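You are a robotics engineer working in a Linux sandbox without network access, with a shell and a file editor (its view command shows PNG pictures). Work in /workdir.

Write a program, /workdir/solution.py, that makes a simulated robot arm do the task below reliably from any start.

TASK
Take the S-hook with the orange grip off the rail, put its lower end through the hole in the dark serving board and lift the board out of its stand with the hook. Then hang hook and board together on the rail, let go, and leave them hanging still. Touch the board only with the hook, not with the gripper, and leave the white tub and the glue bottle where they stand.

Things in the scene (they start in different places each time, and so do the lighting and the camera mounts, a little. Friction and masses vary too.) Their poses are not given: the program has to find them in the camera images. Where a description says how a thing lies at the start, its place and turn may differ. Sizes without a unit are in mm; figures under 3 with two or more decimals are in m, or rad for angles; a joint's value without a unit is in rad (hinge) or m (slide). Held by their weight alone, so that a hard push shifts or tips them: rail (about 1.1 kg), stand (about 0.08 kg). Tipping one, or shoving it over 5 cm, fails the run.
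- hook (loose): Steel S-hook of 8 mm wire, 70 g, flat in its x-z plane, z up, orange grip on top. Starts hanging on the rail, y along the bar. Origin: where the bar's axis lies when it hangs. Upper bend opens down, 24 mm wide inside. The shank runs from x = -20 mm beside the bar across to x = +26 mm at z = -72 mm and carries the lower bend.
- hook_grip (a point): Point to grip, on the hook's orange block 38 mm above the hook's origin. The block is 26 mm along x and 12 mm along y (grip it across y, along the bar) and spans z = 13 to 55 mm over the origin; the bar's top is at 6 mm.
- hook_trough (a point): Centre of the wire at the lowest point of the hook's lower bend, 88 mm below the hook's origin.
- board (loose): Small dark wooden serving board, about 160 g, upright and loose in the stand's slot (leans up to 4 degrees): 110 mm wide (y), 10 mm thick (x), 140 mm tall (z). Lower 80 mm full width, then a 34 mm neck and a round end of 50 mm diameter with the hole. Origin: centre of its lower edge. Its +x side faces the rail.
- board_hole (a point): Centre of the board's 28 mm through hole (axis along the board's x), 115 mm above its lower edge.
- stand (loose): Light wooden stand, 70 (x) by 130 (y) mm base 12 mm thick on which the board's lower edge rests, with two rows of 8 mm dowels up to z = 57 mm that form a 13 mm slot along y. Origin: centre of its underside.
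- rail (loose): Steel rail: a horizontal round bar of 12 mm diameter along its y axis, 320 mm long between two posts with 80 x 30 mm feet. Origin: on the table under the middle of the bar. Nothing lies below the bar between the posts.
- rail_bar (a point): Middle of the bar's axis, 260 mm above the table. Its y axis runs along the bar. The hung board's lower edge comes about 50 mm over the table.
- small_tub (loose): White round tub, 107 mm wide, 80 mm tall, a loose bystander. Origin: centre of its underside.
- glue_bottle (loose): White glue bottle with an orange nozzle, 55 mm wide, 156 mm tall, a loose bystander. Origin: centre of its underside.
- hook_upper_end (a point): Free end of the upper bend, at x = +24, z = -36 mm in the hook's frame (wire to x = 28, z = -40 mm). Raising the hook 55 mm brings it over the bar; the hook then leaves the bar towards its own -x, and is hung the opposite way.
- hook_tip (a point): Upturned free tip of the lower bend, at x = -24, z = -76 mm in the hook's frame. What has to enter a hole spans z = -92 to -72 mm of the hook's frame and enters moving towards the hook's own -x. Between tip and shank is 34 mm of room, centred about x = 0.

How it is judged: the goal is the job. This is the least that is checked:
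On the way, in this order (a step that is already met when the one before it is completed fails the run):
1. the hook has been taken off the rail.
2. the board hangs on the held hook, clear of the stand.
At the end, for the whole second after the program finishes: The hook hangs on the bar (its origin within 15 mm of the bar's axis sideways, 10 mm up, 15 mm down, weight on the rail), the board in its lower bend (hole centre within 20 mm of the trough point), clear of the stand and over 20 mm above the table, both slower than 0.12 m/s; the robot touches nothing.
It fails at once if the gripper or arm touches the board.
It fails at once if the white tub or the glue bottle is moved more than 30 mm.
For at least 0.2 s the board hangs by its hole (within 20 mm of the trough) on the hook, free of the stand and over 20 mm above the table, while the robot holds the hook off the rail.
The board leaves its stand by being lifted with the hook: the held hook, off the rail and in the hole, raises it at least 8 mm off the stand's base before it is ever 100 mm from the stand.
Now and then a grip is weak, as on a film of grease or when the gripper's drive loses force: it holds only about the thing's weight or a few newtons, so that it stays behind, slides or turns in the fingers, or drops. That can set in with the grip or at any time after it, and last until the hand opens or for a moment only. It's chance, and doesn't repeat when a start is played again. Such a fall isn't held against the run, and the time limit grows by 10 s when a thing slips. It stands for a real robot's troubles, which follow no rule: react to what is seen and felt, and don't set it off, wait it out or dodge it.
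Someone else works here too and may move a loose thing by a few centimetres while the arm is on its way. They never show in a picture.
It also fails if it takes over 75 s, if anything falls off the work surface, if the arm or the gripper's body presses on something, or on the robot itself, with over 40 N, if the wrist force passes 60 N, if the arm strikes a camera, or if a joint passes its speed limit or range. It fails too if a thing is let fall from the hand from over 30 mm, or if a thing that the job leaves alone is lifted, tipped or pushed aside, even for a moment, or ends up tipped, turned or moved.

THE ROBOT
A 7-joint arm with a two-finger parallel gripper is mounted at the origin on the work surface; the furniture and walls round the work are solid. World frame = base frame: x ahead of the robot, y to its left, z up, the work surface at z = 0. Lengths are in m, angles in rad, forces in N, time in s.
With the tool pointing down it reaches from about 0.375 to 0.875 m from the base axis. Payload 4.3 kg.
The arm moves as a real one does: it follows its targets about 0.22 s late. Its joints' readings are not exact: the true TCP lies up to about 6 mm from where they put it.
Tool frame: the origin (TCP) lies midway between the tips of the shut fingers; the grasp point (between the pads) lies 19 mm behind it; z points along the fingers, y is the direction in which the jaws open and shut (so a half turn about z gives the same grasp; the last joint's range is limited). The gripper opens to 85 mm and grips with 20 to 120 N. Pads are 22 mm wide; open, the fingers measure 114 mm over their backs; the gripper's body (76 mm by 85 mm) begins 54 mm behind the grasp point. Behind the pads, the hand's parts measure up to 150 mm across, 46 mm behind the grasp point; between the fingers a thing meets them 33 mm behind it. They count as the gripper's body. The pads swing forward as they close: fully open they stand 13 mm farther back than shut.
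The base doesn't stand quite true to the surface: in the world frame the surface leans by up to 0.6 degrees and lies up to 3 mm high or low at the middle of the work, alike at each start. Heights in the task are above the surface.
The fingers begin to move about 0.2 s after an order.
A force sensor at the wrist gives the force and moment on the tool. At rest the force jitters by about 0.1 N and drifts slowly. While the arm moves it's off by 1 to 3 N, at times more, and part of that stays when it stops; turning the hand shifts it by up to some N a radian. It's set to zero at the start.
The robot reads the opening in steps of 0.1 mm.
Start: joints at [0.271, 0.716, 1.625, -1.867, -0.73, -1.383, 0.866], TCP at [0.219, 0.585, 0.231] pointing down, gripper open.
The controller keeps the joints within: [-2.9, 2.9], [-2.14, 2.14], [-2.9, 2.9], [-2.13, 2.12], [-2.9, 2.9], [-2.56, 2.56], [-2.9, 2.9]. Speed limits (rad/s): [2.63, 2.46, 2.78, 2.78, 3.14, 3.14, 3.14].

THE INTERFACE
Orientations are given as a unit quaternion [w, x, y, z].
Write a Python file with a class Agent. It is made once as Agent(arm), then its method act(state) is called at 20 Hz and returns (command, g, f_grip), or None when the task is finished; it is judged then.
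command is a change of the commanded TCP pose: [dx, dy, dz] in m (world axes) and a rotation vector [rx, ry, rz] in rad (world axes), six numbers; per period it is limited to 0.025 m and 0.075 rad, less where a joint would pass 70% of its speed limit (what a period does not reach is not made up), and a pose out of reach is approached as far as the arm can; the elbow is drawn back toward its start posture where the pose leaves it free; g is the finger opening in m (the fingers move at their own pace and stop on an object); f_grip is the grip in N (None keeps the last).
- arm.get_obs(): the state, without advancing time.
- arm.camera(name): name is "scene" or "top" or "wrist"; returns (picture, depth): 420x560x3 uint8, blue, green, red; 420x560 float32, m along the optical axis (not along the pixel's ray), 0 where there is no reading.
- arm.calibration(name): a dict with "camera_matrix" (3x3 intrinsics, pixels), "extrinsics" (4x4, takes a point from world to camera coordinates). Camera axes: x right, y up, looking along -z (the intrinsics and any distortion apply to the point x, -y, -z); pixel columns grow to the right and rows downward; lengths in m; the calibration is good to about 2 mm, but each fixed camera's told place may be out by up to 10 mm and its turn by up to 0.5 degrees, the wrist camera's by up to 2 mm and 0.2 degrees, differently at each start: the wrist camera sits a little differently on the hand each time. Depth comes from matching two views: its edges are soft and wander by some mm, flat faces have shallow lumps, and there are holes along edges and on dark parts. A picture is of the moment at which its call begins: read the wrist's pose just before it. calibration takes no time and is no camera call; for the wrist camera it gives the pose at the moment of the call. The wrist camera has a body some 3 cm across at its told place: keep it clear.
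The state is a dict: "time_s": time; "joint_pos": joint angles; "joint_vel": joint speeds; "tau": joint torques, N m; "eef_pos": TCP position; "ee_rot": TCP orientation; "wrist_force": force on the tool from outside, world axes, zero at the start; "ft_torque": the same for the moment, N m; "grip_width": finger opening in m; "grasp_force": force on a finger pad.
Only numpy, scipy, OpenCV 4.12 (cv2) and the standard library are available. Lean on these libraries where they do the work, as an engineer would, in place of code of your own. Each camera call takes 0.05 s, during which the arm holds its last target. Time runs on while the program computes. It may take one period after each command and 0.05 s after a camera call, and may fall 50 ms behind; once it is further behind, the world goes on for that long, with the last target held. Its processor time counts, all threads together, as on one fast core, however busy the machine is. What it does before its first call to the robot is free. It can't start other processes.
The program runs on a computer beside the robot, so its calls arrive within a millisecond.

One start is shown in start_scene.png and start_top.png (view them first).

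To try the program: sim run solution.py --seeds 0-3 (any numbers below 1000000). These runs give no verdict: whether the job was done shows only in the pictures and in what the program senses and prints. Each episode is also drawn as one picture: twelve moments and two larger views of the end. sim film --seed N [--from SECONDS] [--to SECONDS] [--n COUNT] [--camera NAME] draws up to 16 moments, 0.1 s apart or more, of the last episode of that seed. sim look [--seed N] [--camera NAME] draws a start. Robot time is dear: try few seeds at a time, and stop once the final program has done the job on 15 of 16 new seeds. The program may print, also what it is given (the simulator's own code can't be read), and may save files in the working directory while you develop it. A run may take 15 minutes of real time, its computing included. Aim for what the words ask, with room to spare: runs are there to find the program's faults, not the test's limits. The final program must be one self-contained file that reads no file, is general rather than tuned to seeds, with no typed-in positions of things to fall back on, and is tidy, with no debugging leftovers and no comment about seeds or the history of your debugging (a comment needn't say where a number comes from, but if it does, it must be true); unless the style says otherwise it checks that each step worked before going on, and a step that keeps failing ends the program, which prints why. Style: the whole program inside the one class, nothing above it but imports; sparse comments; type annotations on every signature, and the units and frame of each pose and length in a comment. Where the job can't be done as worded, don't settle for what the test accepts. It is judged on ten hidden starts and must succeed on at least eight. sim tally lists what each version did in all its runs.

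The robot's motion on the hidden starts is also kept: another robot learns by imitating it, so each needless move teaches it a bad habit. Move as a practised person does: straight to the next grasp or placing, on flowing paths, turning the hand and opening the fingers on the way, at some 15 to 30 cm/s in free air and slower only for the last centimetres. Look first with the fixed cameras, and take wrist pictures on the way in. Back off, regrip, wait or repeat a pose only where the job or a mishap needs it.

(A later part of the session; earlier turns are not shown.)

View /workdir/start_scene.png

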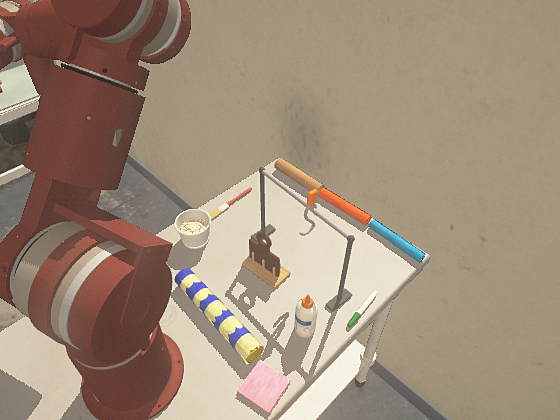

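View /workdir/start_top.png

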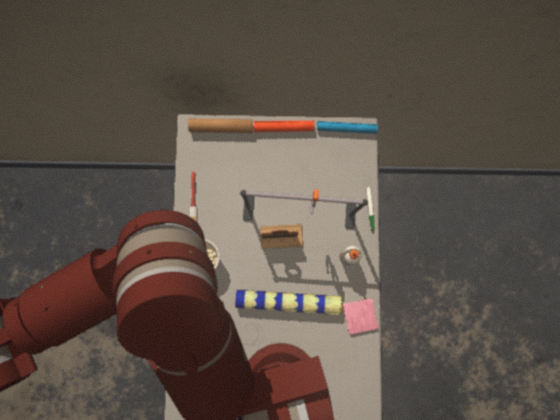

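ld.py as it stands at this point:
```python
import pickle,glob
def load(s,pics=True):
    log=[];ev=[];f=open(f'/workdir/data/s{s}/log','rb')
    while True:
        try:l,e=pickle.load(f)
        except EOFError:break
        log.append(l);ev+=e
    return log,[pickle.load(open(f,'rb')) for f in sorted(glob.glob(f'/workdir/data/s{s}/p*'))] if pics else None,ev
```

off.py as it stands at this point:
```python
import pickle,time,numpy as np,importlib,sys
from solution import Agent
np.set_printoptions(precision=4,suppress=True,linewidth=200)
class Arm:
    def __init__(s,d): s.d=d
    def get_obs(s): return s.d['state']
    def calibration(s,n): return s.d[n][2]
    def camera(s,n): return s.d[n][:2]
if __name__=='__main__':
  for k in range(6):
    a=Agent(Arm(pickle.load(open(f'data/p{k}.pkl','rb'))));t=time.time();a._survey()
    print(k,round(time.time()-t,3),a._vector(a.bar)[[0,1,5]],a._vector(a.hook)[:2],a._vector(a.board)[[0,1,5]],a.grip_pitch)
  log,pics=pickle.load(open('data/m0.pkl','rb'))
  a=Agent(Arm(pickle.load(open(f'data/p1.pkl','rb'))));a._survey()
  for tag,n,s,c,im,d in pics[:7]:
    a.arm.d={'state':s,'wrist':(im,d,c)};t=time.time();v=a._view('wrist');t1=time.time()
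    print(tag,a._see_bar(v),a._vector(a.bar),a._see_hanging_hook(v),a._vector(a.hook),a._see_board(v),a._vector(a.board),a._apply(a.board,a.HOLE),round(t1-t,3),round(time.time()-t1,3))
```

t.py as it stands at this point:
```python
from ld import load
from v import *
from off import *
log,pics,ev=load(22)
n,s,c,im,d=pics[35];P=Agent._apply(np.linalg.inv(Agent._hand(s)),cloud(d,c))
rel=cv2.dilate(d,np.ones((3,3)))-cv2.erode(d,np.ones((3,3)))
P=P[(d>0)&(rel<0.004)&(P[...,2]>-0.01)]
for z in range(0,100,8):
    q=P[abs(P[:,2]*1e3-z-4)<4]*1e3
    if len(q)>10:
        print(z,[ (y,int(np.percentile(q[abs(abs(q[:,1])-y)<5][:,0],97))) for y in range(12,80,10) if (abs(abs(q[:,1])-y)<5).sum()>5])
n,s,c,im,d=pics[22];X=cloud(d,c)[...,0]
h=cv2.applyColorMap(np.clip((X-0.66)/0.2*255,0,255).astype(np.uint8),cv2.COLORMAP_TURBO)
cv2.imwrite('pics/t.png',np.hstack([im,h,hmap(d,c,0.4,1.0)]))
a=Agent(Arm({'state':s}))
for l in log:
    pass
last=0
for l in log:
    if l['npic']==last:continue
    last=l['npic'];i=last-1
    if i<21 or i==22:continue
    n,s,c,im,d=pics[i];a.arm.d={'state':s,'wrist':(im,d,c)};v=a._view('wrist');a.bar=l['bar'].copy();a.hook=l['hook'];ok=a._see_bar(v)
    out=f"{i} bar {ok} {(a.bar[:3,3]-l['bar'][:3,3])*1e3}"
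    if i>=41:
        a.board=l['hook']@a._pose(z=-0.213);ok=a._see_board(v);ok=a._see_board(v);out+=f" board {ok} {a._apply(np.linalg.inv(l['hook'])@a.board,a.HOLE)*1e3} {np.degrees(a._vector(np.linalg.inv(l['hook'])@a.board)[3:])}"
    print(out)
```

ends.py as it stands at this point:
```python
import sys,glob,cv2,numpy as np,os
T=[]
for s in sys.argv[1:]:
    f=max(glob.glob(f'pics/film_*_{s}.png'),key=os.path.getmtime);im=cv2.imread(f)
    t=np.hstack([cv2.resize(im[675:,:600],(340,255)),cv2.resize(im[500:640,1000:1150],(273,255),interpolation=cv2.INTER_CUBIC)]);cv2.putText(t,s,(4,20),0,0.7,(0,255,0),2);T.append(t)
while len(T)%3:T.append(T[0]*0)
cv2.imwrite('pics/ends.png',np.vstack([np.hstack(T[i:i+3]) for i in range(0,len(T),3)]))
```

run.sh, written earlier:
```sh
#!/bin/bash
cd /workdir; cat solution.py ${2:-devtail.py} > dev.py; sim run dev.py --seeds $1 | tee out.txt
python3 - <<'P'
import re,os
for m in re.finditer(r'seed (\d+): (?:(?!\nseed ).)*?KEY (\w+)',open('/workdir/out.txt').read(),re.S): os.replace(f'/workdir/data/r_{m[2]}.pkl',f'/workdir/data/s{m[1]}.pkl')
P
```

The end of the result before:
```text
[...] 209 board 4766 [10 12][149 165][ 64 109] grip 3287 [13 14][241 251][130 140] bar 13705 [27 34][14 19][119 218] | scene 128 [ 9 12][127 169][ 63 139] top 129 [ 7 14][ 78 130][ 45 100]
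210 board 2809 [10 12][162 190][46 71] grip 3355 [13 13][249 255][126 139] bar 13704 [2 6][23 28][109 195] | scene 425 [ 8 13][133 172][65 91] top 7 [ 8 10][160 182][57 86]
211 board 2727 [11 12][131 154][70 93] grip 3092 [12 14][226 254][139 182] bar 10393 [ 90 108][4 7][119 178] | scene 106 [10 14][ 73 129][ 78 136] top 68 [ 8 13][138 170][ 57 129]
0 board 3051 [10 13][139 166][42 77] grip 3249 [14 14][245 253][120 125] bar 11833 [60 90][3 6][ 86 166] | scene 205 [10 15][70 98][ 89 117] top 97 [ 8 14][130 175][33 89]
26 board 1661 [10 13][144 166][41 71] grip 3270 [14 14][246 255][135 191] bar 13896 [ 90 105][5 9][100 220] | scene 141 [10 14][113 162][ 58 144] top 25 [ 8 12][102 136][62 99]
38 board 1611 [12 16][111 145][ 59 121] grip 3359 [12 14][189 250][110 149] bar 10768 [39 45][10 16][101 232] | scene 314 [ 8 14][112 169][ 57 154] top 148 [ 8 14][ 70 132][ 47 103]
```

```bash
cd /workdir; cp solution.py v2.py; cat > solution.py <<'E'
from collections import deque
from operator import itemgetter
from typing import Any, Callable, Generator

import cv2
import numpy as np
from scipy.interpolate import BSpline
from scipy.optimize import least_squares
from scipy.spatial.transform import Rotation


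class Agent:
    """Takes the S-hook off the rail, lifts the board with it and hangs both up.

    Lengths are in m, angles in rad, times in s, forces in N. A pose is a 4x4 matrix and a pose
    vector is x, y, z, roll, pitch, yaw; poses and points are in the world frame unless said
    otherwise. The hand frame is the tool frame turned half about x, so its z is up when the fingers
    point down. A waypoint is a hand pose vector followed by the speed (m/s) to pass it at.
    """

    Steps = Generator[None, None, bool]  # yields once per command, returns whether the step worked
    View = dict[str, np.ndarray]

    PERIOD = 0.05  # s
    LAG = 0.255  # s from sending a target to the arm being there
    FAST, BRISK, SLOW, CREEP = 0.28, 0.18, 0.06, 0.035  # m/s
    SWIVEL = 0.05  # m/s at which the wrist can draw in once the elbow is at its stop
    ACCEL = 0.6  # m/s^2
    TRIES = 4
    GRIP_FORCE = 80.0  # N
    OPEN = 0.045  # m between the pads
    BAR_HEIGHT, BAR_RADIUS = 0.26, 0.006  # m
    STAND_HEIGHT = 0.012  # m, table to the standing board's lower edge
    HOLE = np.array([0.0, 0.0, 0.115])  # m, board frame
    TIP = np.array([-0.024, 0.0, -0.076])  # m, hook frame
    TROUGH = np.array([0.0, 0.0, -0.088])  # m, hook frame
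    # Centre line of the wire: x, z in m, hook frame.
    WIRE = 1e-3 * np.array([
        (24, -36), (16, -18), (16, -6), (13.9, 2), (8, 7.9), (0, 10), (-8, 7.9), (-13.9, 2),
        (-16, -6), (-16, -18), (-9, -34), (2, -45), (14, -57), (22, -72), (18, -82), (10, -86.5),
        (0, -88), (-10, -86.5), (-18, -82), (-24, -76)])
    # The bar's way out of the upper bend, between shank and free end: x, z (m, hook frame), m/s.
    CHANNEL = ((0.0, -0.008, SLOW), (0.001, -0.018, SLOW), (0.005, -0.0275, CREEP), (0.0105, -0.036, CREEP),
               (0.0163, -0.0435, CREEP), (0.027, -0.053, SLOW), (0.043, -0.060, 1.5 * SLOW))
    # Outlines that could meet the bar: x, y, z in m, hook frame and hand frame.
    HOOK_BACK = 1e-3 * np.array([(28, 0, -40), (20, 0, -18), (20, 0, 0), (13, 0, 13), (13, 0, 55)])
    FINGER = 1e-3 * np.array([(11, 14, 0), (12, 20, 10), (12, 22, 30), (14, 35, 42), (18, 25, 54),
                              (14, 55, 54), (20, 25, 70), (14, 70, 65), (38, 43, 73), (38, 43, 95)])

    def __init__(self, arm: Any) -> None:
        self.arm = arm
        self.state = arm.get_obs()
        self.goal = self._vector(self._hand(self.state))  # pose vector that the hand is sent to
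        self.velocity = np.zeros(6)  # of the goal, per s
        self.sent = deque([np.r_[self.state["time_s"], self.goal]], maxlen=12)  # time, summed commands
        self.lost = np.zeros(6)  # commanded motion that the controller did not carry out
        self.off_course = 0.0  # m between the hand and where it should be by now
        self.opening = self.OPEN
        self.tick = 0
        self.rays: dict[str, np.ndarray] = {}  # per camera: each pixel's ray, camera frame
        self.bar = np.eye(4)  # pose of the middle of the bar: y along it, x away from the robot
        self.hook = np.eye(4)  # pose
        self.board = np.eye(4)  # pose in the stand
        self.held = np.eye(4)  # pose of the hook in the hand frame
        self.gripped = np.eye(4)  # the same when the fingers had just shut
        self.holding = False
        self.grip_pitch = 0.0  # rad, hand against hook
        self.balance = 0.04  # rad, pitch at which the hook hangs still
        self.trail: list[tuple[np.ndarray, float]] = []  # hook poses and speeds (m/s) since the rail
        self.steps = self._job()

    def act(self, state: dict) -> tuple[np.ndarray, float, float] | None:
        self.state = state
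        try:
            next(self.steps)
        except StopIteration:
            return None
        except RuntimeError as reason:
            print(f"Stopped: {reason}.")
            return None
        return self._command(), self.opening, self.GRIP_FORCE

    # The job

    def _job(self) -> Steps:
        self._survey()
        for _ in range(self.TRIES):
            if (yield from self._grasp()):
                if not (yield from self._unhook()):
                    yield from self._hang(self._in_bar(self.hook[:3, 3])[1], halfway=True)
                elif (yield from self._fetch_board()):
                    yield from self._hang(self._hanging_place())
                    return (yield from self._leave())
                else:
                    yield from self._retrace(0)
                    yield from self._hang(np.clip(self._in_bar(self.goal[:3])[1], -0.1, 0.1))
            print("The grip on the hook was not sound; gripping afresh.")
            yield from self._let_go()
        raise RuntimeError("the grip on the hook keeps failing")

    def _grasp(self) -> Steps:
        """Goes to the hook on the bar, looking on the way, and shuts the fingers on its grip."""
        self.held = np.linalg.inv(self._pose(z=0.036, pitch=self.grip_pitch) @ self._pose(z=-0.019))
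        start = self.goal.copy()
        far = np.linalg.norm(start[:2] - self.hook[:2, 3]) > 0.1
        height = self._in_bar(self._hook_goal()[:3, 3])[2]
        seen = not far

        def route() -> list[np.ndarray]:
            way = [self._waypoint(self._pose(z=z) @ self.hook, speed)
                   for z, speed in ((0.055, self.BRISK), (0.02, 1.5 * self.SLOW)) if far or z < height]
            if far:
                above = self._waypoint(self._pose(z=0.11) @ self.hook, self.FAST)
                rise = np.r_[0.6 * start + 0.4 * above[:6], self.FAST]
                rise[2] = above[2] + 0.02
                way = [rise, above, *way]
            return [*way, self._waypoint(self.hook, self.SLOW)]

        def look(view: Agent.View) -> bool:
            nonlocal seen
            self._see_bar(view)
            seen |= self._see_hanging_hook(view)
            self._see_standing_board(view)
            return seen or self.goal[2] > self.hook[2, 3] + 0.085 or self.velocity[2] >= 0

        if not (yield from self._follow(route, look, stop=True)):
            return False
        self.opening = 0.0
        yield from self._wait(0.2)
        self.goal[2] += 0.001  # so that the shut hand does not press the hook on the bar
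        yield from self._wait(0.35)
        self.holding = True
        view = self._view("wrist")
        self._see_bar(view)
        self._see_held_hook(view)
        self.gripped = self.held
        return self._grip_sound()

    def _unhook(self) -> Steps:
        """Leads the hook off the bar; stops short if the grip weakens or the hook stays behind."""
        _, along, _, _, pitch, _ = self._vector(np.linalg.inv(self.bar) @ self.hook)
        self.balance, self.trail = pitch, []

        def route() -> list[np.ndarray]:
            # Joint friction holds the hand back where the way turns sideways, so it leads a little.
            return self._channel(along, lead=0.0014)

        def look(view: Agent.View) -> bool:
            self._see_held_hook(view)
            self._see_standing_board(view)
            return True

        return (yield from self._follow(route, look, sound=self._grip_sound))

    def _fetch_board(self) -> Steps:
        """Threads the board and lifts it; gives up if the grip is not sound."""
        for _ in range(self.TRIES):
            if (yield from self._approach_board()):
                above_board = max(len(self.trail) - 2, 0)
                if (yield from self._scoop()):
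                    return True
                if self._grip_sound():
                    print("The board did not come up with the hook; threading it again.")
                    yield from self._retrace(above_board)
            if not self._grip_sound():
                return False
        raise RuntimeError("the board is out of sight or the hook keeps missing its hole")

    def _approach_board(self) -> Steps:
        """Brings the hook's tip before the hole; works only if the board was seen on arrival."""
        past_bar = self._gap() < 0.11 and self._hook_goal()[2, 3] > self.bar[2, 3] + 0.02
        unseen = self.TRIES

        def route() -> list[np.ndarray]:
            tight = self._tightness()
            out = 0.032 - 0.014 * tight
            way = [self._threading(1.0, out - 0.012 * tight, 0.055 - 0.008 * tight, self.FAST),
                   self._threading(1.0, out, 0.02, self.BRISK),
                   self._threading(1.0, out, 0.002, self.SLOW)]
            if past_bar:
                beside = self.bar @ self._pose(-0.056, self._in_bar(way[0][:3])[1], 0.02)
                way.insert(0, self._waypoint(beside, self.BRISK))
            return way

        def look(view: Agent.View) -> bool:
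            nonlocal unseen
            self._mark_trail()
            self._see_held_hook(view)
            self._see_bar(view)
            unseen = 0 if self._see_standing_board(view) else unseen + 1
            return True

        self._mark_trail()
        if not (yield from self._follow(route, look, sound=self._grip_sound)):
            return False
        if unseen > 1:
            yield from self._wait(0.25)
            look(self._view("wrist"))
        return unseen <= 1

    def _scoop(self) -> Steps:
        """Feeds the lower bend through the hole and lifts the board out of the slot."""
        hole = self._apply(self.board, self.HOLE)
        lifted = False

        def lift(hook: np.ndarray) -> float:
            """Height (m) by which the hook at this pose raises the board."""
            return self._apply(hook, self.TROUGH)[2] - hole[2] - 0.01

        def route() -> list[np.ndarray]:
            over_slot = -self.HOLE[2] * np.sin(self._vector(self.board)[4])  # m, hole to over the slot
            shy = max(0.0, 0.046 - self._gap())  # m by which the rising hook must give way to the bar
            return [self._threading(1.0, 0.008, 0.001, self.SLOW),
                    self._threading(1.0, -0.003, 0.004, self.SLOW),
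                    self._threading(0.0, 0.0, -0.001, self.SLOW),
                    self._threading(0.0, over_slot / 2 - min(shy, 0.006), 0.014, self.CREEP),
                    self._threading(0.0, over_slot - min(shy, 0.016), 0.035, self.SLOW),
                    self._threading(0.0, over_slot - min(shy, 0.036), 0.052, 2 * self.SLOW),
                    self._threading(0.0, over_slot - shy, 0.072, 2 * self.SLOW)]

        def look(view: Agent.View) -> bool:
            nonlocal lifted
            self._mark_trail()
            self._see_held_hook(view)
            if lift(self.hook) > 0.018:
                lifted |= self._see_hanging_board(view)
            elif (self._apply(self.hook, self.TIP) - hole) @ self.board[:3, 0] > 0.012:
                self._see_standing_board(view)
            return np.linalg.norm(self._apply(self.board, self.HOLE) - hole) < 0.012

        def sound() -> bool:
            # Once the board is nearly out of the slot, the safest place for it is the rail.
            return self._grip_sound() or (self.holding and lift(self._hook_goal()) > 0.036)

        if not (yield from self._follow(route, look, sound=sound)):
            return False
        if not lifted:
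            yield from self._wait(0.3)
            view = self._view("wrist")
            lifted = self._see_hanging_board(view) or not self._see_standing_board(view)
        return lifted

    def _retrace(self, length: int) -> Steps:
        """Backs the hook out along its trail until `length` marks are left."""
        if not self.holding:
            raise RuntimeError("the hook fell out of the fingers")
        marks, self.trail = self.trail[length:][::-1], self.trail[:length]

        def route() -> list[np.ndarray]:
            return [self._waypoint(hook, speed) for hook, speed in marks]

        self.velocity = np.zeros(6)
        if not (yield from self._follow(route, self._see_held_hook)):
            raise RuntimeError("the hook fell out of the fingers")
        return True

    def _hang(self, along: float, halfway: bool = False) -> Steps:
        """Puts the hook on the bar at `along` (m, bar frame); `halfway` if it has not yet left it."""
        x, y, z, _, _, yaw = self._vector(np.linalg.inv(self.bar) @ self._hook_goal())
        lead_in = np.clip(x, -0.07, -0.05)  # m, bar frame
        if halfway:
            self.velocity = np.zeros(6)

        def route() -> list[np.ndarray]:
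            seat = self.bar @ self._pose(y=along, pitch=self.balance)
            way = [*self._channel(along, below=z if halfway else 1.0)[::-1],
                   self._waypoint(seat @ self._pose(z=0.0012), self.CREEP)]
            if not halfway and (x < -0.06 or z < 0.04):
                way.insert(0, self._waypoint(seat @ self._pose(x=lead_in, z=0.066), self.BRISK))
                if z < 0.04:
                    rise = self._pose(min(0.7 * x + 0.3 * lead_in, -0.05), 0.7 * y + 0.3 * along, 0.045,
                                      yaw=0.7 * yaw)
                    way.insert(0, self._waypoint(self.bar @ rise, self.BRISK))
            return way

        def look(view: Agent.View) -> bool:
            self._see_held_hook(view)
            if self._in_bar(self.hook[:3, 3])[0] < -0.03:  # the hook cannot be touching the bar yet
                self._see_bar(view)
                self._see_hanging_board(view)
            return self.holding

        if self.holding and (yield from self._follow(route, look, stop=True, accel=self.ACCEL / 2)):
            return (yield from self._wait(0.1))
        if self._in_bar(self.hook[:3, 3])[0] < -0.03:
            raise RuntimeError("the hook fell out of the fingers")
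        return False

    def _let_go(self) -> Steps:
        """Opens the hand for a fresh grip and finds the hook on the bar again."""
        self.opening, self.holding = self.OPEN, False
        yield from self._wait(0.5)
        if not self._see_hanging_hook(self._view("wrist")):
            yield from self._rise()
            view = self._view("wrist")
            self._see_bar(view)
            if not self._see_hanging_hook(view):
                raise RuntimeError("the hook is not on the rail")
        return True

    def _leave(self) -> Steps:
        """Lets go, draws back and watches until hook and board hang still."""
        self.opening, self.holding = self.OPEN, False
        yield from self._wait(0.25)
        yield from self._rise()
        centres = deque(maxlen=3)  # of the board's visible part, m
        hung = False
        for _ in range(40):
            view = self._view("wrist")
            hung = hung or (self._see_hanging_hook(view) and self._see_hanging_board(view))
            if hung and len(points := self._points_under_hook(view)):
                centres.append(points.mean(axis=0))
            if len(centres) == 3 and np.linalg.norm(np.ptp(centres, axis=0)) < 0.007:
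                print("Hook and board hang still on the rail.")
                return True
            yield from self._wait(0.1)
        raise RuntimeError("the board keeps swinging" if hung else "hook and board are not on the rail")

    def _rise(self) -> Steps:
        away = np.r_[self.goal, self.BRISK]
        away[2] = max(away[2], self.bar[2, 3] + 0.09)

        def route() -> list[np.ndarray]:
            return [away]

        yield from self._follow(route, None, stop=True)
        return (yield from self._wait(0.2))

    def _grip_sound(self) -> bool:
        """Whether the pads press as ordered and the hook sits where it was gripped."""
        moved = self._vector(np.linalg.inv(self.gripped) @ self.held)
        return (self.holding and self.state["grasp_force"] > self.GRIP_FORCE / 3
                and np.linalg.norm(moved[:3]) < 0.004 and abs(moved[4]) < 0.07)

    # Planning

    def _waypoint(self, hook: np.ndarray, speed: float) -> np.ndarray:
        """Waypoint that puts the held hook at a pose."""
        return np.r_[self._vector(hook @ np.linalg.inv(self.held)), speed]

    def _hook_goal(self) -> np.ndarray:
        """Pose of the held hook once the hand is at its goal."""
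        return self._pose(*self.goal) @ self.held

    def _mark_trail(self) -> None:
        self.trail.append((self._hook_goal(), max(float(np.linalg.norm(self.velocity[:3])), self.SLOW)))

    def _channel(self, along: float, lead: float = 0.0, below: float = 1.0) -> list[np.ndarray]:
        """Waypoints off the bar at `along` (m, bar frame), up to `below` m over it.

        `lead` (m) shifts those in the narrows towards the way out.
        """
        seat = self.bar @ self._pose(y=along, pitch=self.balance)
        return [self._waypoint(seat @ self._pose(x=-x - lead * (speed == self.CREEP), z=-z), speed)
                for x, z, speed in self.CHANNEL if -z < below]

    def _gap(self) -> float:
        """Horizontal distance (m) from the board's hole to the bar's axis."""
        return float(-self._in_bar(self._apply(self.board, self.HOLE))[0])

    def _tightness(self) -> float:
        """0 with ample room between board and bar, 1 with little."""
        return float(np.clip((0.1 - self._gap()) / 0.04, 0, 1))

    def _threading(self, bend: float, out: float, up: float, speed: float) -> np.ndarray:
        """Waypoint with a point of the lower bend `out` m before and `up` m over the board's hole.

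        `bend` is 0 for the trough and 1 for the tip. The hook leans from the bar as far as it must.
        """
        yaw = self._vector(self.board)[5]
        yaw += self._tightness() * np.clip(self._vector(self.bar)[5] - yaw, -0.2, 0.2)
        place = self._apply(self.board, self.HOLE) + [out * np.cos(yaw), out * np.sin(yaw), up]
        finger = np.linspace(self.FINGER[:-1], self.FINGER[1:], 4).reshape(-1, 3)
        body = np.vstack([np.linspace(self.HOOK_BACK[:-1], self.HOOK_BACK[1:], 6).reshape(-1, 3),
                          self._apply(np.linalg.inv(self.held), np.vstack([finger, finger * [1, -1, 1]]))])
        to_bar = np.linalg.inv(self.bar)
        for lean in np.arange(0, 0.85, 0.025):
            hook = self._pose(pitch=-lean, yaw=yaw)
            arc = max(0.93 * bend, 0.6 * lean)  # rad from the trough; the bend's radius is 0.03 m
            point = self.TROUGH + 0.03 * np.array([-np.sin(arc), 0, 1 - np.cos(arc)])
            hook[:3, 3] = place - hook[:3, :3] @ point
            x, _, z = self._apply(to_bar @ hook, body).T
            if np.hypot(np.minimum(x, 0), z).min() > self.BAR_RADIUS + 0.009:
                break
        return self._waypoint(hook, speed)

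    def _hanging_place(self) -> float:
        """Place along the bar (m, bar frame) near the board, with room to the posts and the stand."""
        places = np.linspace(-0.09, 0.09, 37)
        to_stand = np.linalg.inv(self.board) @ self.bar
        edge = np.linspace(-0.055, 0.055, 12)[:, None] * [0, 1, 0]  # of the hung board, m, bar frame
        to_dowels = np.array([self._box_distance(self._apply(to_stand, edge + [0, y, 0])[:, :2], [0.015, 0.05])
                              for y in places])
        nearest = np.clip(self._in_bar(self.board[:3, 3])[1], -0.055, 0.055)
        return float(places[np.argmin(np.abs(places - nearest) + 10 * np.maximum(0.02 - to_dowels, 0).sum(axis=1))])

    # Motion

    def _follow(self, route: Callable[[], list[np.ndarray]], look: Callable[[View], bool] | None,
                sound: Callable[[], bool] | None = None, stop: bool = False, accel: float = ACCEL) -> Steps:
        """Moves along a rounded route, planned anew after each wrist picture.

        Ends early if `look` or `sound` is false. Unless `stop`, the hand flows on into the next route.
        """
        weight = np.array([1, 1, 1, 0.25, 0.25, 0.25])  # m of path per m and per rad
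        speed = float(np.linalg.norm(self.velocity * weight))
        wanted = np.array(route())
        points = wanted.copy()
        head = [np.r_[self.goal + t * self.velocity, wanted[0, 6]] for t in ((0, 0.1) if speed > 0.01 else (0,))]
        count = len(head) + len(points)
        degree = min(2, count - 1)
        knots = np.r_[[0] * degree, np.linspace(0, 1, count - degree + 1), [1] * degree]
        grid = np.linspace(0, 1, 240)
        basis = BSpline.design_matrix(grid, knots, degree).toarray()
        step = self.PERIOD * (4 / 3 if look else 1)  # three commands and a picture take four periods
        progress = 0.0
        while True:
            self.tick += 1
            if look and self.tick % 3 == 0:
                if not look(self._view("wrist")):
                    return False
                wanted = np.array(route())
            if sound and not sound():
                return False
            points += 0.35 * (wanted - points)
            path = basis @ np.vstack([head, points])
            s, limit = self._speed_limit(path, weight, accel, stop)
            here = np.interp(progress, grid, s)
            speed = min(speed + accel * step, max(np.interp(here + speed * step / 2, s, limit), 0.015))
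            if self.off_course > 0.002 + 0.02 * speed:  # let the arm catch up
                speed = min(speed, max(speed - 2 * accel * step, 0.025))
            here += speed * step
            progress = np.interp(here, s, grid)
            goal = np.array([np.interp(here, s, column) for column in path.T[:6]])
            self.velocity, self.goal = (goal - self.goal) / step, goal
            yield
            if here + (0.0 if stop else speed * step / 2) >= s[-1]:
                if stop:
                    self.velocity = np.zeros(6)
                return True

    def _speed_limit(self, path: np.ndarray, weight: np.ndarray, accel: float,
                     stop: bool) -> tuple[np.ndarray, np.ndarray]:
        """Distance (m) along a path of waypoints, and the speed (m/s) that its bends and ends allow."""
        moves = np.diff(path[:, :6], axis=0) * weight
        lengths = np.linalg.norm(moves, axis=1) + 1e-9
        s = np.r_[0, np.cumsum(lengths)]
        curvature = np.linalg.norm(np.diff(moves / lengths[:, None], axis=0), axis=1) / lengths[1:]
        squared = np.minimum(path[:, 6] ** 2, accel / (np.r_[0, curvature, 0] + 1e-6))
        # The wrist is 0.373 m behind the TCP; within 0.59 m of the shoulder the elbow meets its stop.
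        wrist = path[:, :3] + Rotation.from_euler("xyz", path[:, 3:6]).apply([0, 0, 0.373])
        fold = np.maximum(0.59 - np.linalg.norm(wrist - [0, 0, 0.365], axis=1), 0)
        squared[1:] = np.minimum(squared[1:], (self.SWIVEL * lengths / np.maximum(np.diff(fold), 1e-12)) ** 2)
        if stop:
            squared[-1] = 0.0
        braking = np.minimum.accumulate((squared + 2 * accel * s)[::-1])[::-1] - 2 * accel * s
        return s, np.sqrt(np.maximum(braking, 0))

    def _wait(self, seconds: float) -> Steps:
        self.velocity = np.zeros(6)
        for _ in range(round(seconds / self.PERIOD)):
            yield
        return True

    def _command(self) -> np.ndarray:
        """Change of the commanded TCP pose (m and rad, world axes) that leads to the goal."""
        state = self.arm.get_obs()
        sent = np.array(self.sent)
        times = state["time_s"] - self.LAG + np.array([-0.05, 0.0, 0.05])
        expected = np.array([np.interp(times, sent[:, 0], column).mean() for column in sent.T[1:]])
        error = expected - self.lost - self._vector(self._hand(state))
        self.off_course = float(np.linalg.norm(error[:3]))
        usual = np.array([0.003] * 3 + [0.01] * 3)  # m, rad
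        self.lost += 0.08 * error + 0.25 * (error - np.clip(error, -usual, usual))
        last = sent[-1, 1:]
        change = self.goal + self.lost - last
        change /= max(1.0, np.linalg.norm(change[:3]) / 0.024, np.linalg.norm(change[3:]) / 0.07)
        self.sent.append(np.r_[state["time_s"], last + change])
        turn = Rotation.from_euler("xyz", last[3:] + change[3:]) * Rotation.from_euler("xyz", last[3:]).inv()
        return np.r_[change[:3], turn.as_rotvec()]

    # Perception

    def _view(self, camera: str) -> View:
        """A picture as points sorted by colour, with the camera's place and the hand's pose."""
        hand = self._hand(self.arm.get_obs())
        calibration = self.arm.calibration(camera)
        image, depth = self.arm.camera(camera)
        if camera not in self.rays:
            k = calibration["camera_matrix"]
            v, u = np.indices(depth.shape)
            self.rays[camera] = np.dstack([(u - k[0, 2]) / k[0, 0], (k[1, 2] - v) / k[1, 1], -np.ones(u.shape)])
        relief = cv2.morphologyEx(depth, cv2.MORPH_GRADIENT, np.ones((3, 3), np.uint8))
        keep = depth > 0
        if camera == "wrist":
            image = cv2.blur(image, (3, 3))
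            keep &= (relief < 0.012) & (depth < 0.55)
            keep[::2] = keep[:, ::2] = False
        mount = np.linalg.inv(calibration["extrinsics"])
        points = self._apply(mount, self.rays[camera][keep] * depth[keep, None])
        raised = points[:, 2] > 0.025
        points = points[raised]
        hue, saturation, value = cv2.cvtColor(image, cv2.COLOR_BGR2HSV)[keep][raised].T
        in_hand = self._apply(np.linalg.inv(hand), points)
        fingers = (np.abs(in_hand - [0, 0, 0.06]) < [0.025, 0.08, 0.063]).all(axis=1)
        return {"hand": hand, "eye": mount[:3, 3], "all": points,
                "orange": points[(hue >= 7) & (hue <= 22) & (saturation > 160) & (value > 60)],
                "brown": points[~fingers & (hue >= 4) & (hue <= 17) & (saturation > 65) & (value < 150)],
                "steel": points[~fingers & (saturation < 65) & (relief[keep][raised] < 0.006)]}

    def _survey(self) -> None:
        """Finds hook, bar and board roughly with the two fixed cameras."""
        views = [self._view("scene"), self._view("top")]
        everything, orange, brown = (np.vstack([view[key] for view in views]) for key in ("all", "orange", "brown"))
        orange = orange[(np.abs(orange[:, 2] - self.BAR_HEIGHT - 0.03) < 0.04) & (np.hypot(*orange[:, :2].T) > 0.35)]
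        orange = self._densest(orange, 0.02)
        if len(orange) < 5:
            raise RuntimeError("the hook's orange grip is not to be seen")
        grip = np.median(orange, axis=0)[:2]

        # A hand that leans outward spares the elbow and sees more of the board, if the wall allows.
        beyond = everything[(np.abs(everything[:, 1:] - [grip[1], 0.55]) < 0.2).all(axis=1), 0] - grip[0]
        beyond = beyond[beyond > 0]
        room = np.percentile(beyond, 2) if len(beyond) > 50 else 1.0  # m from the hook to the wall
        self.grip_pitch = float(np.clip((room - 0.115) / 0.373, 0.0, 0.3))

        # Depth on the thin bar reads long, so its rays are cut at the bar's known height.
        level = []
        for view in views:
            points, eye = view["all"], view["eye"]
            high = np.abs(points[:, 2] - self.BAR_HEIGHT + 0.015) < 0.03
            rays = points[high & (points[:, 0] < grip[0] + room - 0.03)] - eye
            level.append(eye + rays * (self.BAR_HEIGHT - eye[2]) / rays[:, 2:])
        level = np.vstack(level)
        level = level[np.linalg.norm(level[:, :2] - grip, axis=1) < 0.3]
        line = max((level[np.abs((level[:, :2] - grip) @ [np.cos(yaw), np.sin(yaw)]) < 0.02]
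                    for yaw in np.arange(-1.2, 1.2, 0.03)), key=len)
        if len(line) < 20:
            raise RuntimeError("the rail is not to be seen")
        self.bar = self._line_pose(line, self.BAR_HEIGHT)
        self.bar = self.bar @ self._pose(y=np.percentile(self._in_bar(line)[:, 1], [1, 99]).mean())
        self.hook = self._pose(*grip, self.BAR_HEIGHT, yaw=self._vector(self.bar)[5])

        brown = brown[(np.abs(brown[:, 2] - 0.11) < 0.05) & (np.hypot(*brown[:, :2].T) > 0.3)]
        brown = self._densest(brown[brown[:, 0] < grip[0] + room - 0.08], 0.07)
        if len(brown) < 30:
            raise RuntimeError("the board is not to be seen")
        self.board = self._line_pose(brown, self.STAND_HEIGHT)

    def _see_bar(self, view: View) -> bool:
        def distance(points: np.ndarray) -> np.ndarray:
            return np.hypot(points[:, 0], points[:, 2]) - self.BAR_RADIUS

        x, y, z = self._in_bar(view["steel"]).T
        near = (np.abs(x) < 0.07) & (np.abs(y) < 0.22) & (np.abs(y - self._in_bar(self.hook[:3, 3])[1]) > 0.015)
        top = near & (np.abs(z - 0.004) < 0.016)
        if top.sum() < 120 or np.ptp(np.percentile(y[top], [3, 97])) < 0.07:
            return False
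        slope, shift = np.polyfit(y[top], x[top], 1)
        guess = self.bar @ self._pose(x=shift, z=np.median(z[top]) - 0.005, yaw=-np.arctan(slope))
        bar, share = self._fit(distance, view["steel"][top], guess, [0.005, 0, 0.005, 0.01, 0, 0.05])
        if share < 0.7:
            return False
        post = y[near & (np.abs(x - shift - slope * y) < 0.02) & (np.abs(z + 0.06) < 0.035) & (np.abs(y) > 0.1)]
        if len(post) > 15:  # a post's inner face is 0.157 m from the middle
            bar = bar @ self._pose(y=np.median(post - np.sign(post) * 0.157))
        self.bar = bar
        return True

    def _see_hanging_hook(self, view: View) -> bool:
        x, y, z = self._in_bar(view["orange"]).T
        top = (np.abs(x) < 0.03) & (np.abs(y) < 0.2) & (np.abs(z - 0.057) < 0.008)
        if top.sum() < 40:
            return False
        guess = self.bar @ self._pose(y=np.median(y[top]))
        hook, share = self._fit_hook(view, guess, [0.002, 0.003, 0.002, 0.02, 0.05, 0.05])
        if share < 0.7:
            return False
        _, along, _, roll, pitch, _ = self._vector(np.linalg.inv(self.bar) @ hook)
        self.hook = self.bar @ self._pose(y=along - 0.035 * roll, pitch=pitch)
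        return True

    def _see_held_hook(self, view: View) -> bool:
        """Follows the hook in the fingers, also when it slides or turns; false once it has gone."""
        spread = [0.003, 0.001, 0.003, 0, 0.05, 0]
        guess = view["hand"] @ self.held
        fit = self._fit_hook(view, guess, spread)
        if fit[1] < 0.93 and len(points := self._thin(self._hook_points(view, guess, 0.09), 60)) > 20:
            slips = [guess @ self._pose(x, 0, 0.035 + z, pitch=pitch) @ self._pose(z=-0.035)
                     for x in (-0.008, 0, 0.008) for z in np.arange(-0.036, 0.01, 0.006)
                     for pitch in np.arange(-0.6, 0.61, 0.15)]
            local = np.vstack([(points - pose[:3, 3]) @ pose[:3, :3] for pose in slips])
            misfit = np.minimum(np.abs(self._hook_distance(local)), 0.006).reshape(len(slips), -1).sum(axis=1)
            fit = max(fit, self._fit_hook(view, slips[misfit.argmin()], spread), key=itemgetter(1))
        self.holding &= self.state["grip_width"] > 0.0095
        if self.holding and fit[1] > 0.8:
            self.hook = fit[0]
            self.held = np.linalg.inv(view["hand"]) @ self.hook
        return self.holding

    def _see_standing_board(self, view: View) -> bool:
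        local = self._apply(np.linalg.inv(self.board), view["brown"])
        points = view["brown"][(np.abs(local - [0, 0, 0.1]) < [0.075, 0.12, 0.05]).all(axis=1)]
        if len(points) < 150:
            return False
        spread = [0.005, 0.005, 0.003, 0, 0.03, 0.05]
        board, share = self._fit(self._board_distance, points, self.board, spread)
        if share < 0.9:  # it may have been moved
            anew = self._fit(self._board_distance, points, self._line_pose(points, self.board[2, 3]), spread)
            board, share = max((board, share), anew, key=itemgetter(1))
        if share < 0.8 or abs(board[2, 3] - self.STAND_HEIGHT) > 0.018:
            return False
        self.board = board
        return True

    def _see_hanging_board(self, view: View) -> bool:
        """Whether the board hangs by its hole in the lower bend; notes how the two would balance."""
        points = self._points_under_hook(view)
        if len(points) < 100:
            return False
        hole = self._apply(self.hook, self.TROUGH) - [0, 0, 0.01]
        guess = self._line_pose(points, 0.0)
        guess[:3, 3] = hole - self.HOLE
        board, share = self._fit(self._board_distance, points, guess, [0.01, 0.01, 0.01, 0.03, 0.1, 0.1])
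        miss = self._apply(board, self.HOLE) - hole
        if share < 0.7 or np.hypot(*miss[:2]) > 0.022 or abs(miss[2]) > 0.01:
            return False
        x, _, z = self._apply(np.linalg.inv(self.hook) @ board, np.array([0, 0, 0.05]))  # centre of mass, hook frame
        self.balance += 0.25 * (np.clip(-0.9 * x / z, -0.05, 0.1) - self.balance)
        return True

    def _points_under_hook(self, view: View) -> np.ndarray:
        offset = view["brown"] - self._apply(self.hook, self.TROUGH)
        return view["brown"][(np.hypot(*offset[:, :2].T) < 0.07) & (np.abs(offset[:, 2] + 0.025) < 0.055)]

    def _hook_points(self, view: View, guess: np.ndarray, reach: float) -> np.ndarray:
        """Points of grip and wire in the plane of a hook pose, up to `reach` m to either side."""
        to_hook = np.linalg.inv(guess)
        grip, wire = view["orange"], view["steel"]
        grip = grip[(np.abs(self._apply(to_hook, grip) - [0, 0, 0.02]) < [reach, 0.012, 0.05]).all(axis=1)]
        wire = wire[(np.abs(self._apply(to_hook, wire) - [0, 0, -0.025]) < [reach, 0.008, 0.095]).all(axis=1)]
        wire = wire[np.hypot(*self._in_bar(wire)[:, ::2].T) > self.BAR_RADIUS + 0.003]
        return np.vstack([self._thin(grip, 150), self._thin(wire, 150)])

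    def _fit_hook(self, view: View, guess: np.ndarray, spread: list[float]) -> tuple[np.ndarray, float]:
        points = self._hook_points(view, guess, 0.05)
        return self._fit(self._hook_distance, points, guess, spread) if len(points) > 80 else (guess, 0.0)

    def _fit(self, distance: Callable[[np.ndarray], np.ndarray], points: np.ndarray, guess: np.ndarray,
             spread: list[float]) -> tuple[np.ndarray, float]:
        """Pose of a shape fitted to points, and the share of them that lies on it.

        `spread` is how far the guess may be off (pose vector, the shape's frame); 0 holds an axis.
        """
        local = self._apply(np.linalg.inv(guess), self._thin(points, 400))
        scale = np.diag(spread)[:, np.nonzero(spread)[0]]

        def residual(q: np.ndarray) -> np.ndarray:
            shift = self._pose(*scale @ q)
            return np.r_[1000 * distance((local - shift[:3, 3]) @ shift[:3, :3]), q]

        result = least_squares(residual, np.zeros(scale.shape[1]), loss="soft_l1", max_nfev=12, ftol=1e-3)
        return guess @ self._pose(*scale @ result.x), float(np.mean(np.abs(result.fun[:len(local)]) < 2.5))

    # Geometry

    def _hook_distance(self, points: np.ndarray) -> np.ndarray:
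        """Signed distance (m) of points (m, hook frame) from the hook."""
        wire = self.WIRE @ [1, 1j]
        offset = (points[:, 0] + 1j * points[:, 2])[:, None] - wire[:-1]
        edges = np.diff(wire)
        in_plane = np.abs(offset - np.clip((offset / edges).real, 0, 1) * edges).min(axis=1)
        block = self._box_distance(points - [0, 0, 0.034], [0.011, 0.004, 0.019]) - 0.002
        return np.minimum(np.hypot(in_plane, points[:, 1]) - 0.004, block)

    def _board_distance(self, points: np.ndarray) -> np.ndarray:
        """Signed distance (m) of points (m, board frame) from the board."""
        face = points[:, 1:]
        radius = np.linalg.norm(face - self.HOLE[1:], axis=1)
        outline = np.minimum.reduce([self._box_distance(face - [0, 0.04], [0.055, 0.04]),
                                     self._box_distance(face - [0, 0.06], [0.017, 0.05]), radius - 0.025])
        excess = np.c_[np.maximum(outline, 0.014 - radius), np.abs(points[:, 0]) - 0.005]
        return np.linalg.norm(np.maximum(excess, 0), axis=1) + np.minimum(excess.max(axis=1), 0)

    @staticmethod
    def _box_distance(points: np.ndarray, half: list[float]) -> np.ndarray:
        """Signed distance (m) of points (m, the box's frame) from a box of these half sizes (m)."""
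        excess = np.abs(points) - half
        return np.linalg.norm(np.maximum(excess, 0), axis=1) + np.minimum(excess.max(axis=1), 0)

    def _line_pose(self, points: np.ndarray, height: float) -> np.ndarray:
        """Upright pose at `height` (m) whose y axis runs along points seen from above."""
        dx, dy, x, y = cv2.fitLine(points[:, :2].astype(np.float32), cv2.DIST_HUBER, 0.004, 0.01, 0.01).ravel()
        return self._pose(x, y, height, yaw=np.arctan2(-dx * np.copysign(1, dy), abs(dy)))

    def _densest(self, points: np.ndarray, radius: float) -> np.ndarray:
        """The largest group of points within a horizontal radius (m)."""
        if len(points) == 0:
            return points
        near = np.linalg.norm(self._thin(points, 80)[:, None, :2] - points[:, :2], axis=2) < radius
        centre = points[near[near.sum(axis=1).argmax()], :2].mean(axis=0)
        return points[np.linalg.norm(points[:, :2] - centre, axis=1) < radius]

    def _in_bar(self, points: np.ndarray) -> np.ndarray:
        """World points in the bar's frame (m)."""
        return (points - self.bar[:3, 3]) @ self.bar[:3, :3]

    @staticmethod
    def _thin(points: np.ndarray, count: int) -> np.ndarray:
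        return points if len(points) <= count else points[np.linspace(0, len(points) - 1, count).astype(int)]

    @staticmethod
    def _pose(x: float = 0.0, y: float = 0.0, z: float = 0.0,
              roll: float = 0.0, pitch: float = 0.0, yaw: float = 0.0) -> np.ndarray:
        pose = np.eye(4)
        pose[:3, :3] = Rotation.from_euler("xyz", [roll, pitch, yaw]).as_matrix()
        pose[:3, 3] = x, y, z
        return pose

    @staticmethod
    def _vector(pose: np.ndarray) -> np.ndarray:
        return np.r_[pose[:3, 3], Rotation.from_matrix(pose[:3, :3]).as_euler("xyz")]

    @staticmethod
    def _apply(pose: np.ndarray, points: np.ndarray) -> np.ndarray:
        return points @ pose[:3, :3].T + pose[:3, 3]

    @staticmethod
    def _hand(state: dict) -> np.ndarray:
        """The hand's pose."""
        pose = np.eye(4)
        pose[:3, :3] = Rotation.from_quat(state["ee_rot"], scalar_first=True).as_matrix() * [1, -1, -1]
        pose[:3, 3] = state["eef_pos"]
        return pose
E
cat > t.py <<'E'
from ld import load
from off import *
import timeit
print(timeit.timeit(lambda:Agent._pose(1,2,3,.1,.2,.3),number=2000)/2*1e3,'us')
rng=np.random.default_rng(0)
for sd in list(range(200,212))+[0,26,38]:
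    log,pics,ev=load(sd);d={'state':pics[0][1]}
    for p in pics[:2]: d[p[0]]=(p[3],p[4],p[2])
    a=Agent(Arm(d));t=time.time();a._survey();t=time.time()-t
    l=[l for l in log if 'scoop' in l['ph']][0];U=np.array([1e3,1e3,57.3])
    o=f"{sd} {t:.2f} bar{((a._vector(a.bar)-a._vector(l['bar']))[[0,1,5]]*U).round()} board{((a._vector(a.board)-a._vector(l['board']))[[0,1,5]]*U).round()} gp{a.grip_pitch:.2f}"
    # a moved board / rail, seen once or twice on the way
    res=[]
    for k in range(6):
        a.bar=l['bar'];a.board=l['board']@a._pose(*(0.045*np.array([np.cos(k),np.sin(k),0])),yaw=rng.uniform(-.25,.25))
        for i in (l['npic']-4,l['npic']-3):
            n,s,c,im,dp=pics[i];a.arm.d={'state':s,'wrist':(im,dp,c)};a._see_standing_board(a._view('wrist'))
        res.append(round(np.linalg.norm(a._apply(a.board,a.HOLE)-a._apply(l['board'],a.HOLE))*1e3,1))
    l=[l for l in log if 'unhook' in l['ph']][0];r2=[]
    for k in range(4):
        sh=a._pose(*(0.045*np.array([np.cos(1.6*k),np.sin(1.6*k),0])),yaw=rng.uniform(-.1,.1));a.bar=l['bar']@sh;a.hook=a.bar@np.linalg.inv(l['bar'])@l['hook']
        for i in (l['npic']-7,l['npic']-6):
            n,s,c,im,dp=pics[i];a.arm.d={'state':s,'wrist':(im,dp,c)};v=a._view('wrist');a._see_bar(v);a._see_hanging_hook(v)
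        r2.append((round(np.linalg.norm(a.hook[:3,3]-l['hook'][:3,3])*1e3),round(np.linalg.norm(a.bar[:3,3]-l['bar'][:3,3])*1e3)))
    print(o,np.array(res),r2)
E
OMP_NUM_THREADS=1 python3 t.py
```

```text
27.89199249991725 us
200 0.37 bar[-5. -6.  1.] board[-13. -11.   4.] gp0.19 [0.7 0.7 0.7 0.7 0.7 0.7] [(1, 2), (1, 2), (1, 2), (1, 2)]
201 0.20 bar[ 2. -3.  0.] board[-3. -9. -1.] gp0.16 [0.5 0.6 0.5 0.6 0.6 0.6] [(1, 4), (1, 4), (1, 4), (1, 4)]
202 0.14 bar[-3. -7. -4.] board[-2. -8.  2.] gp0.23 [0.3 0.3 0.3 0.2 0.3 0.6] [(2, 1), (2, 1), (2, 1), (2, 1)]
203 0.17 bar[ 5. -5.  3.] board[ -4. -12.   2.] gp0.30 [0.7 0.7 0.7 0.7 0.7 0.7] [(1, 1), (1, 1), (1, 1), (1, 91)]
204 0.17 bar[  3. -17.   0.] board[ -1. -11.  -0.] gp0.30 [0.8 1.8 0.8 0.8 0.8 0.8] [(1, 1), (1, 1), (1, 1), (1, 1)]
205 0.13 bar[-1. -8. -0.] board[-9. -8. -2.] gp0.30 [1.7 1.7 1.7 1.7 1.7 1.7] [(3, 0), (3, 1), (3, 1), (3, 1)]
206 0.14 bar[ -7. -12.  -0.] board[-11.  -5.  -1.] gp0.30 [0.5 0.4 5.5 5.5 0.4 0.4] [(3, 1), (3, 1), (3, 1), (3, 1)]
207 0.12 bar[  4. -12.   1.] board[ -2. -18.  -1.] gp0.30 [1.2 1.2 1.2 1.2 1.2 1.2] [(1, 3), (1, 3), (1, 3), (1, 3)]
208 0.15 bar[ 2. -6.  2.] board[ -2. -11.   1.] gp0.10 [0.6 0.5 0.6 0.7 0.5 0.5] [(4, 1), (4, 1), (4, 1), (4, 1)]
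209 0.12 bar[-5. -5.  0.] board[-19.  -5.   3.] gp0.30 [1.1 1.1 1.1 1.1 1.1 1.1] [(2, 2), (2, 2), (2, 1), (2, 2)]
210 0.12 bar[-1. -3.  0.] board[-11.  -3.  -4.] gp0.30 [1.  1.7 1.  1.  1.  1. ] [(3, 3), (3, 3), (3, 3), (3, 3)]
211 0.11 bar[-10. -11.   1.] board[-13. -11.   1.] gp0.22 [ 1.2  1.   6.4  1.  10.2 12.4] [(3, 0), (3, 0), (3, 0), (3, 0)]
0 0.16 bar[  1. -12.  -0.] board[ -6. -12.   2.] gp0.30 [0.5 0.6 0.5 0.6 0.5 0.6] [(2, 1), (2, 1), (2, 1), (2, 1)]
26 0.16 bar[-13.   2.   0.] board[-18.  -1.   1.] gp0.30 [2.1 2.1 2.1 2.  2.1 2.1] [(4, 1), (4, 1), (4, 1), (4, 1)]
38 0.15 bar[-6. -3.  2.] board[-3. -4. -5.] gp0.30 [0.3 1.4 0.5 0.5 1.5 0.5] [(2, 2), (2, 2), (2, 2), (2, 2)]
```

```bash
cd /workdir; sed -i 's/(np.abs(z + 0.06) < 0.035) \& (np.abs(y) > 0.1)\]/(np.abs(z + 0.125) < 0.025) \& (np.abs(y) > 0.1)]/; s/if share < 0.9:  # it may/if share < 0.96:  # it may/' solution.py; OMP_NUM_THREADS=1 python3 t.py | cut -d' ' -f1,9- 
cat devtail.py > devfault.py; cat >> devfault.py <<'E'
_Log=Agent
class Agent(_Log):
    def __init__(self,arm):
        super().__init__(arm); self.kind=_pk.load(open('/workdir/faults.pkl','rb'))[self.arm.dir[-8:]]; self.n=0; self.on=False; self.done=False; print('FAULT',self.kind)
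    def phase(self):
        g=self.steps;ph=[]
        while g is not None and hasattr(g,'gi_code'): ph.append(g.gi_code.co_name); g=g.gi_yieldfrom
        return '/'.join(ph)
    def _threading(self,*a):
        if self.kind[0]!='miss' or self.done: return super()._threading(*a)
        w=super()._threading(*a); w[:3]+=self.board[:3,1]*0.02; return w
    def act(self,state):
        what,ph,n=self.kind
        if ph in self.phase(): self.n+=1
        if what=='miss' and 'retrace' in self.phase(): self.done=True
        if what=='weak':
            if self.n==n and not self.done: self.on=self.done=True
            if self.opening>0: self.on=False
            if self.on: state=dict(state,grasp_force=6.0)
        r=super().act(state)
        if what=='slip' and r is not None and self.n==n and not self.done:
            self.done=True; return r[0],0.0125,r[2]
        return r
E
python3 - <<'E'
import pickle
from ld import load
f={}
for sd,k in {200:('weak','unhook',15),201:('weak','approach',14),202:('weak','scoop',19),203:('miss','scoop',0),206:('weak','scoop',17),207:('slip','approach',8)}.items():
    c=pickle.load(open(f'data/s{sd}/p0000','rb'))[2];f['%08x'%(int(abs(c['extrinsics'][0,3])*1e9)%2**32)]=k
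pickle.dump(f,open('faults.pkl','wb'))
E
./run.sh 200-203,206,207 devfault.py | grep -v -e KEY -e drawn -e printed: | sed 's/(forces smoothed.*limit)//'; python3 sm.py 200 201 202 203 206 207; python3 ends.py 200 201 202 203 206 207
```

View /workdir/pics/ends.png

```text
25.33276899998782
200   4.] gp0.19 [0.7 0.7 0.7 0.7 0.7 0.7] [(1, 2), (1, 2), (1, 2), (1, 2)]
201 -9. -1.] gp0.16 [0.5 0.6 0.5 0.6 0.6 0.6] [(1, 5), (1, 5), (1, 5), (1, 5)]
202 2.] gp0.23 [0.3 0.3 0.3 0.3 0.3 0.3] [(2, 2), (2, 2), (2, 2), (2, 2)]
203 -4. -12.   2.] gp0.30 [0.7 0.7 0.7 0.7 0.7 0.7] [(1, 1), (1, 0), (1, 0), (1, 0)]
204 0.] board[ -1. -11.  -0.] gp0.30 [0.8 1.8 0.8 0.8 0.8 0.8] [(1, 1), (1, 1), (1, 1), (1, 1)]
205 gp0.30 [1.7 1.7 1.7 1.7 1.7 1.7] [(3, 3), (3, 3), (3, 3), (3, 3)]
206  -5.  -1.] gp0.30 [0.5 0.4 0.4 0.4 0.4 0.4] [(3, 0), (3, 0), (3, 0), (3, 0)]
207 1.] board[ -2. -18.  -1.] gp0.30 [1.2 1.2 1.2 1.2 1.2 1.2] [(1, 2), (1, 2), (1, 2), (1, 2)]
208 -2. -11.   1.] gp0.10 [0.6 0.5 0.6 0.5 0.5 0.5] [(4, 4), (4, 4), (4, 4), (4, 4)]
209 -5.   3.] gp0.30 [1.1 1.1 1.1 1.1 1.1 1.1] [(2, 5), (2, 5), (2, 4), (2, 4)]
210 -3.  -4.] gp0.30 [1. 1. 1. 1. 1. 1.] [(3, 2), (3, 2), (3, 2), (3, 2)]
211 -11.   1.] gp0.22 [1.2 1.  1.  1.  1.  1. ] [(3, 4), (3, 45), (3, 1), (3, 45)]
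0 board[ -6. -12.   2.] gp0.30 [0.5 0.5 0.5 0.5 0.5 0.5] [(2, 1), (2, 1), (2, 1), (2, 1)]
26 0.] board[-18.  -1.   1.] gp0.30 [2.1 2.1 2.1 2.  2.1 2.1] [(4, 1), (4, 1), (4, 1), (4, 1)]
38 -5.] gp0.30 [0.3 0.4 0.5 0.5 0.3 0.5] [(2, 0), (2, 0), (2, 0), (2, 0)]
seed 200: ran (21.9 s)
  peaks : {'wrist_N': 2.45, 'joint_speed': 0.27}
    FAULT ('weak', 'unhook', 15)
    The grip on the hook was not sound; gripping afresh.
    Hook and board hang still on the rail.
seed 201: ran (25.5 s)
  peaks : {'wrist_N': 4.95, 'joint_speed': 0.32}
    FAULT ('weak', 'approach', 14)
    The grip on the hook was not sound; gripping afresh.
    Hook and board hang still on the rail.
seed 202: ran (26.75 s)
  peaks : {'wrist_N': 5.96, 'joint_speed': 0.32}
    FAULT ('weak', 'scoop', 19)
    The grip on the hook was not sound; gripping afresh.
    Hook and board hang still on the rail.
seed 203: ran (21.6 s)
  peaks : {'wrist_N': 2.63, 'joint_speed': 0.28}
    FAULT ('miss', 'scoop', 0)
    The board did not come up with the hook; threading it again.
    Hook and board hang still on the rail.
seed 206: ran (29.4 s)
  peaks : {'wrist_N': 3.04, 'joint_speed': 0.34}
    FAULT ('weak', 'scoop', 17)
    The grip on the hook was not sound; gripping afresh.
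    Hook and board hang still on the rail.
seed 207: ran (25.35 s)
  peaks : {'wrist_N': 2.72, 'joint_speed': 0.31}
    FAULT ('slip', 'approach', 8)
    The grip on the hook was not sound; gripping afresh.
    The grip on the hook was not sound; gripping afresh.
    Hook and board hang still on the rail.
6 run
s200 T20.6 gap117 bx0.53 out-0.7 in0.6 hole4.8 tip[ 5.0 -0.8  1.9] slip[0.7 0.6]2.5 gf6 lost0 cpu210 gaps1 | grasp@0.0 unhoo@4.9 hang@6.0 let_g@7.2 grasp@7.7 unhoo@8.6 appro@10.3 scoop@11.9 hang@14.2 leave@17.4 leave@17.7 leave@18.6 @20.6
s201 T24.1 gap195 bx0.48 out-1.1 in-0.8 hole4.8 tip[4.0 1.2 2.3] slip[0.8 0.6]2.9 gf6 lost0 cpu188 gaps2 | grasp@0.0 unhoo@5.2 appro@7.0 retra@7.9 hang@9.3 let_g@11.4 grasp@11.9 unhoo@12.9 appro@14.8 scoop@16.8 hang@18.9 leave@22.4 leave@22.6 leave@23.7 @24.1
s202 T25.4 gap197 bx0.45 out-0.5 in-0.6 hole4.3 tip[5.4 0.5 1.8] slip[1.0 1.2]1.6 gf6 lost0 cpu168 gaps1 | grasp@0.0 unhoo@5.0 appro@6.8 scoop@8.0 retra@9.2 hang@11.8 let_g@13.9 grasp@14.4 unhoo@15.3 appro@17.1 scoop@18.5 hang@20.7 leave@23.9 leave@24.1 leave@25.1 @25.4
s203 T20.2 gap74 bx0.47 out0.3 in0.8 hole-8.4 tip[3.1 1.9 1.9] slip[0.4 0.5]0.5 gf78 lost0 cpu170 gaps0 | grasp@0.0 unhoo@4.7 appro@6.5 scoop@7.9 retra@10.4 appro@12.9 scoop@13.9 hang@16.1 leave@18.8 leave@19.1 leave@19.9 @20.2
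s206 T28.1 gap50 bx0.51 out-0.4 in-0.3 hole2.8 tip[5.6 0.4 0.9] slip[2.1 0.4]1.5 gf6 lost0 cpu191 gaps1 | grasp@0.0 unhoo@5.0 appro@6.8 scoop@8.9 retra@10.0 hang@13.5 let_g@15.7 grasp@16.1 unhoo@17.1 appro@18.8 scoop@21.0 hang@23.5 leave@26.6 leave@26.9 leave@27.8 @28.1
s207 T24.0 gap98 bx0.43 out-0.2 in0.2 hole4.6 tip[6.0 0.2 1.2] slip[2.3 5.2]1.1 gf12 lost0 cpu167 gaps1 | grasp@0.0 unhoo@4.7 hang@4.9 let_g@5.5 grasp@6.0 unhoo@6.7 appro@8.3 retra@9.1 hang@10.4 let_g@12.6 grasp@13.1 unhoo@14.1 appro@15.7 scoop@17.2 hang@19.3 leave@22.2 leave@22.5 leave@23.4 @24.0
```

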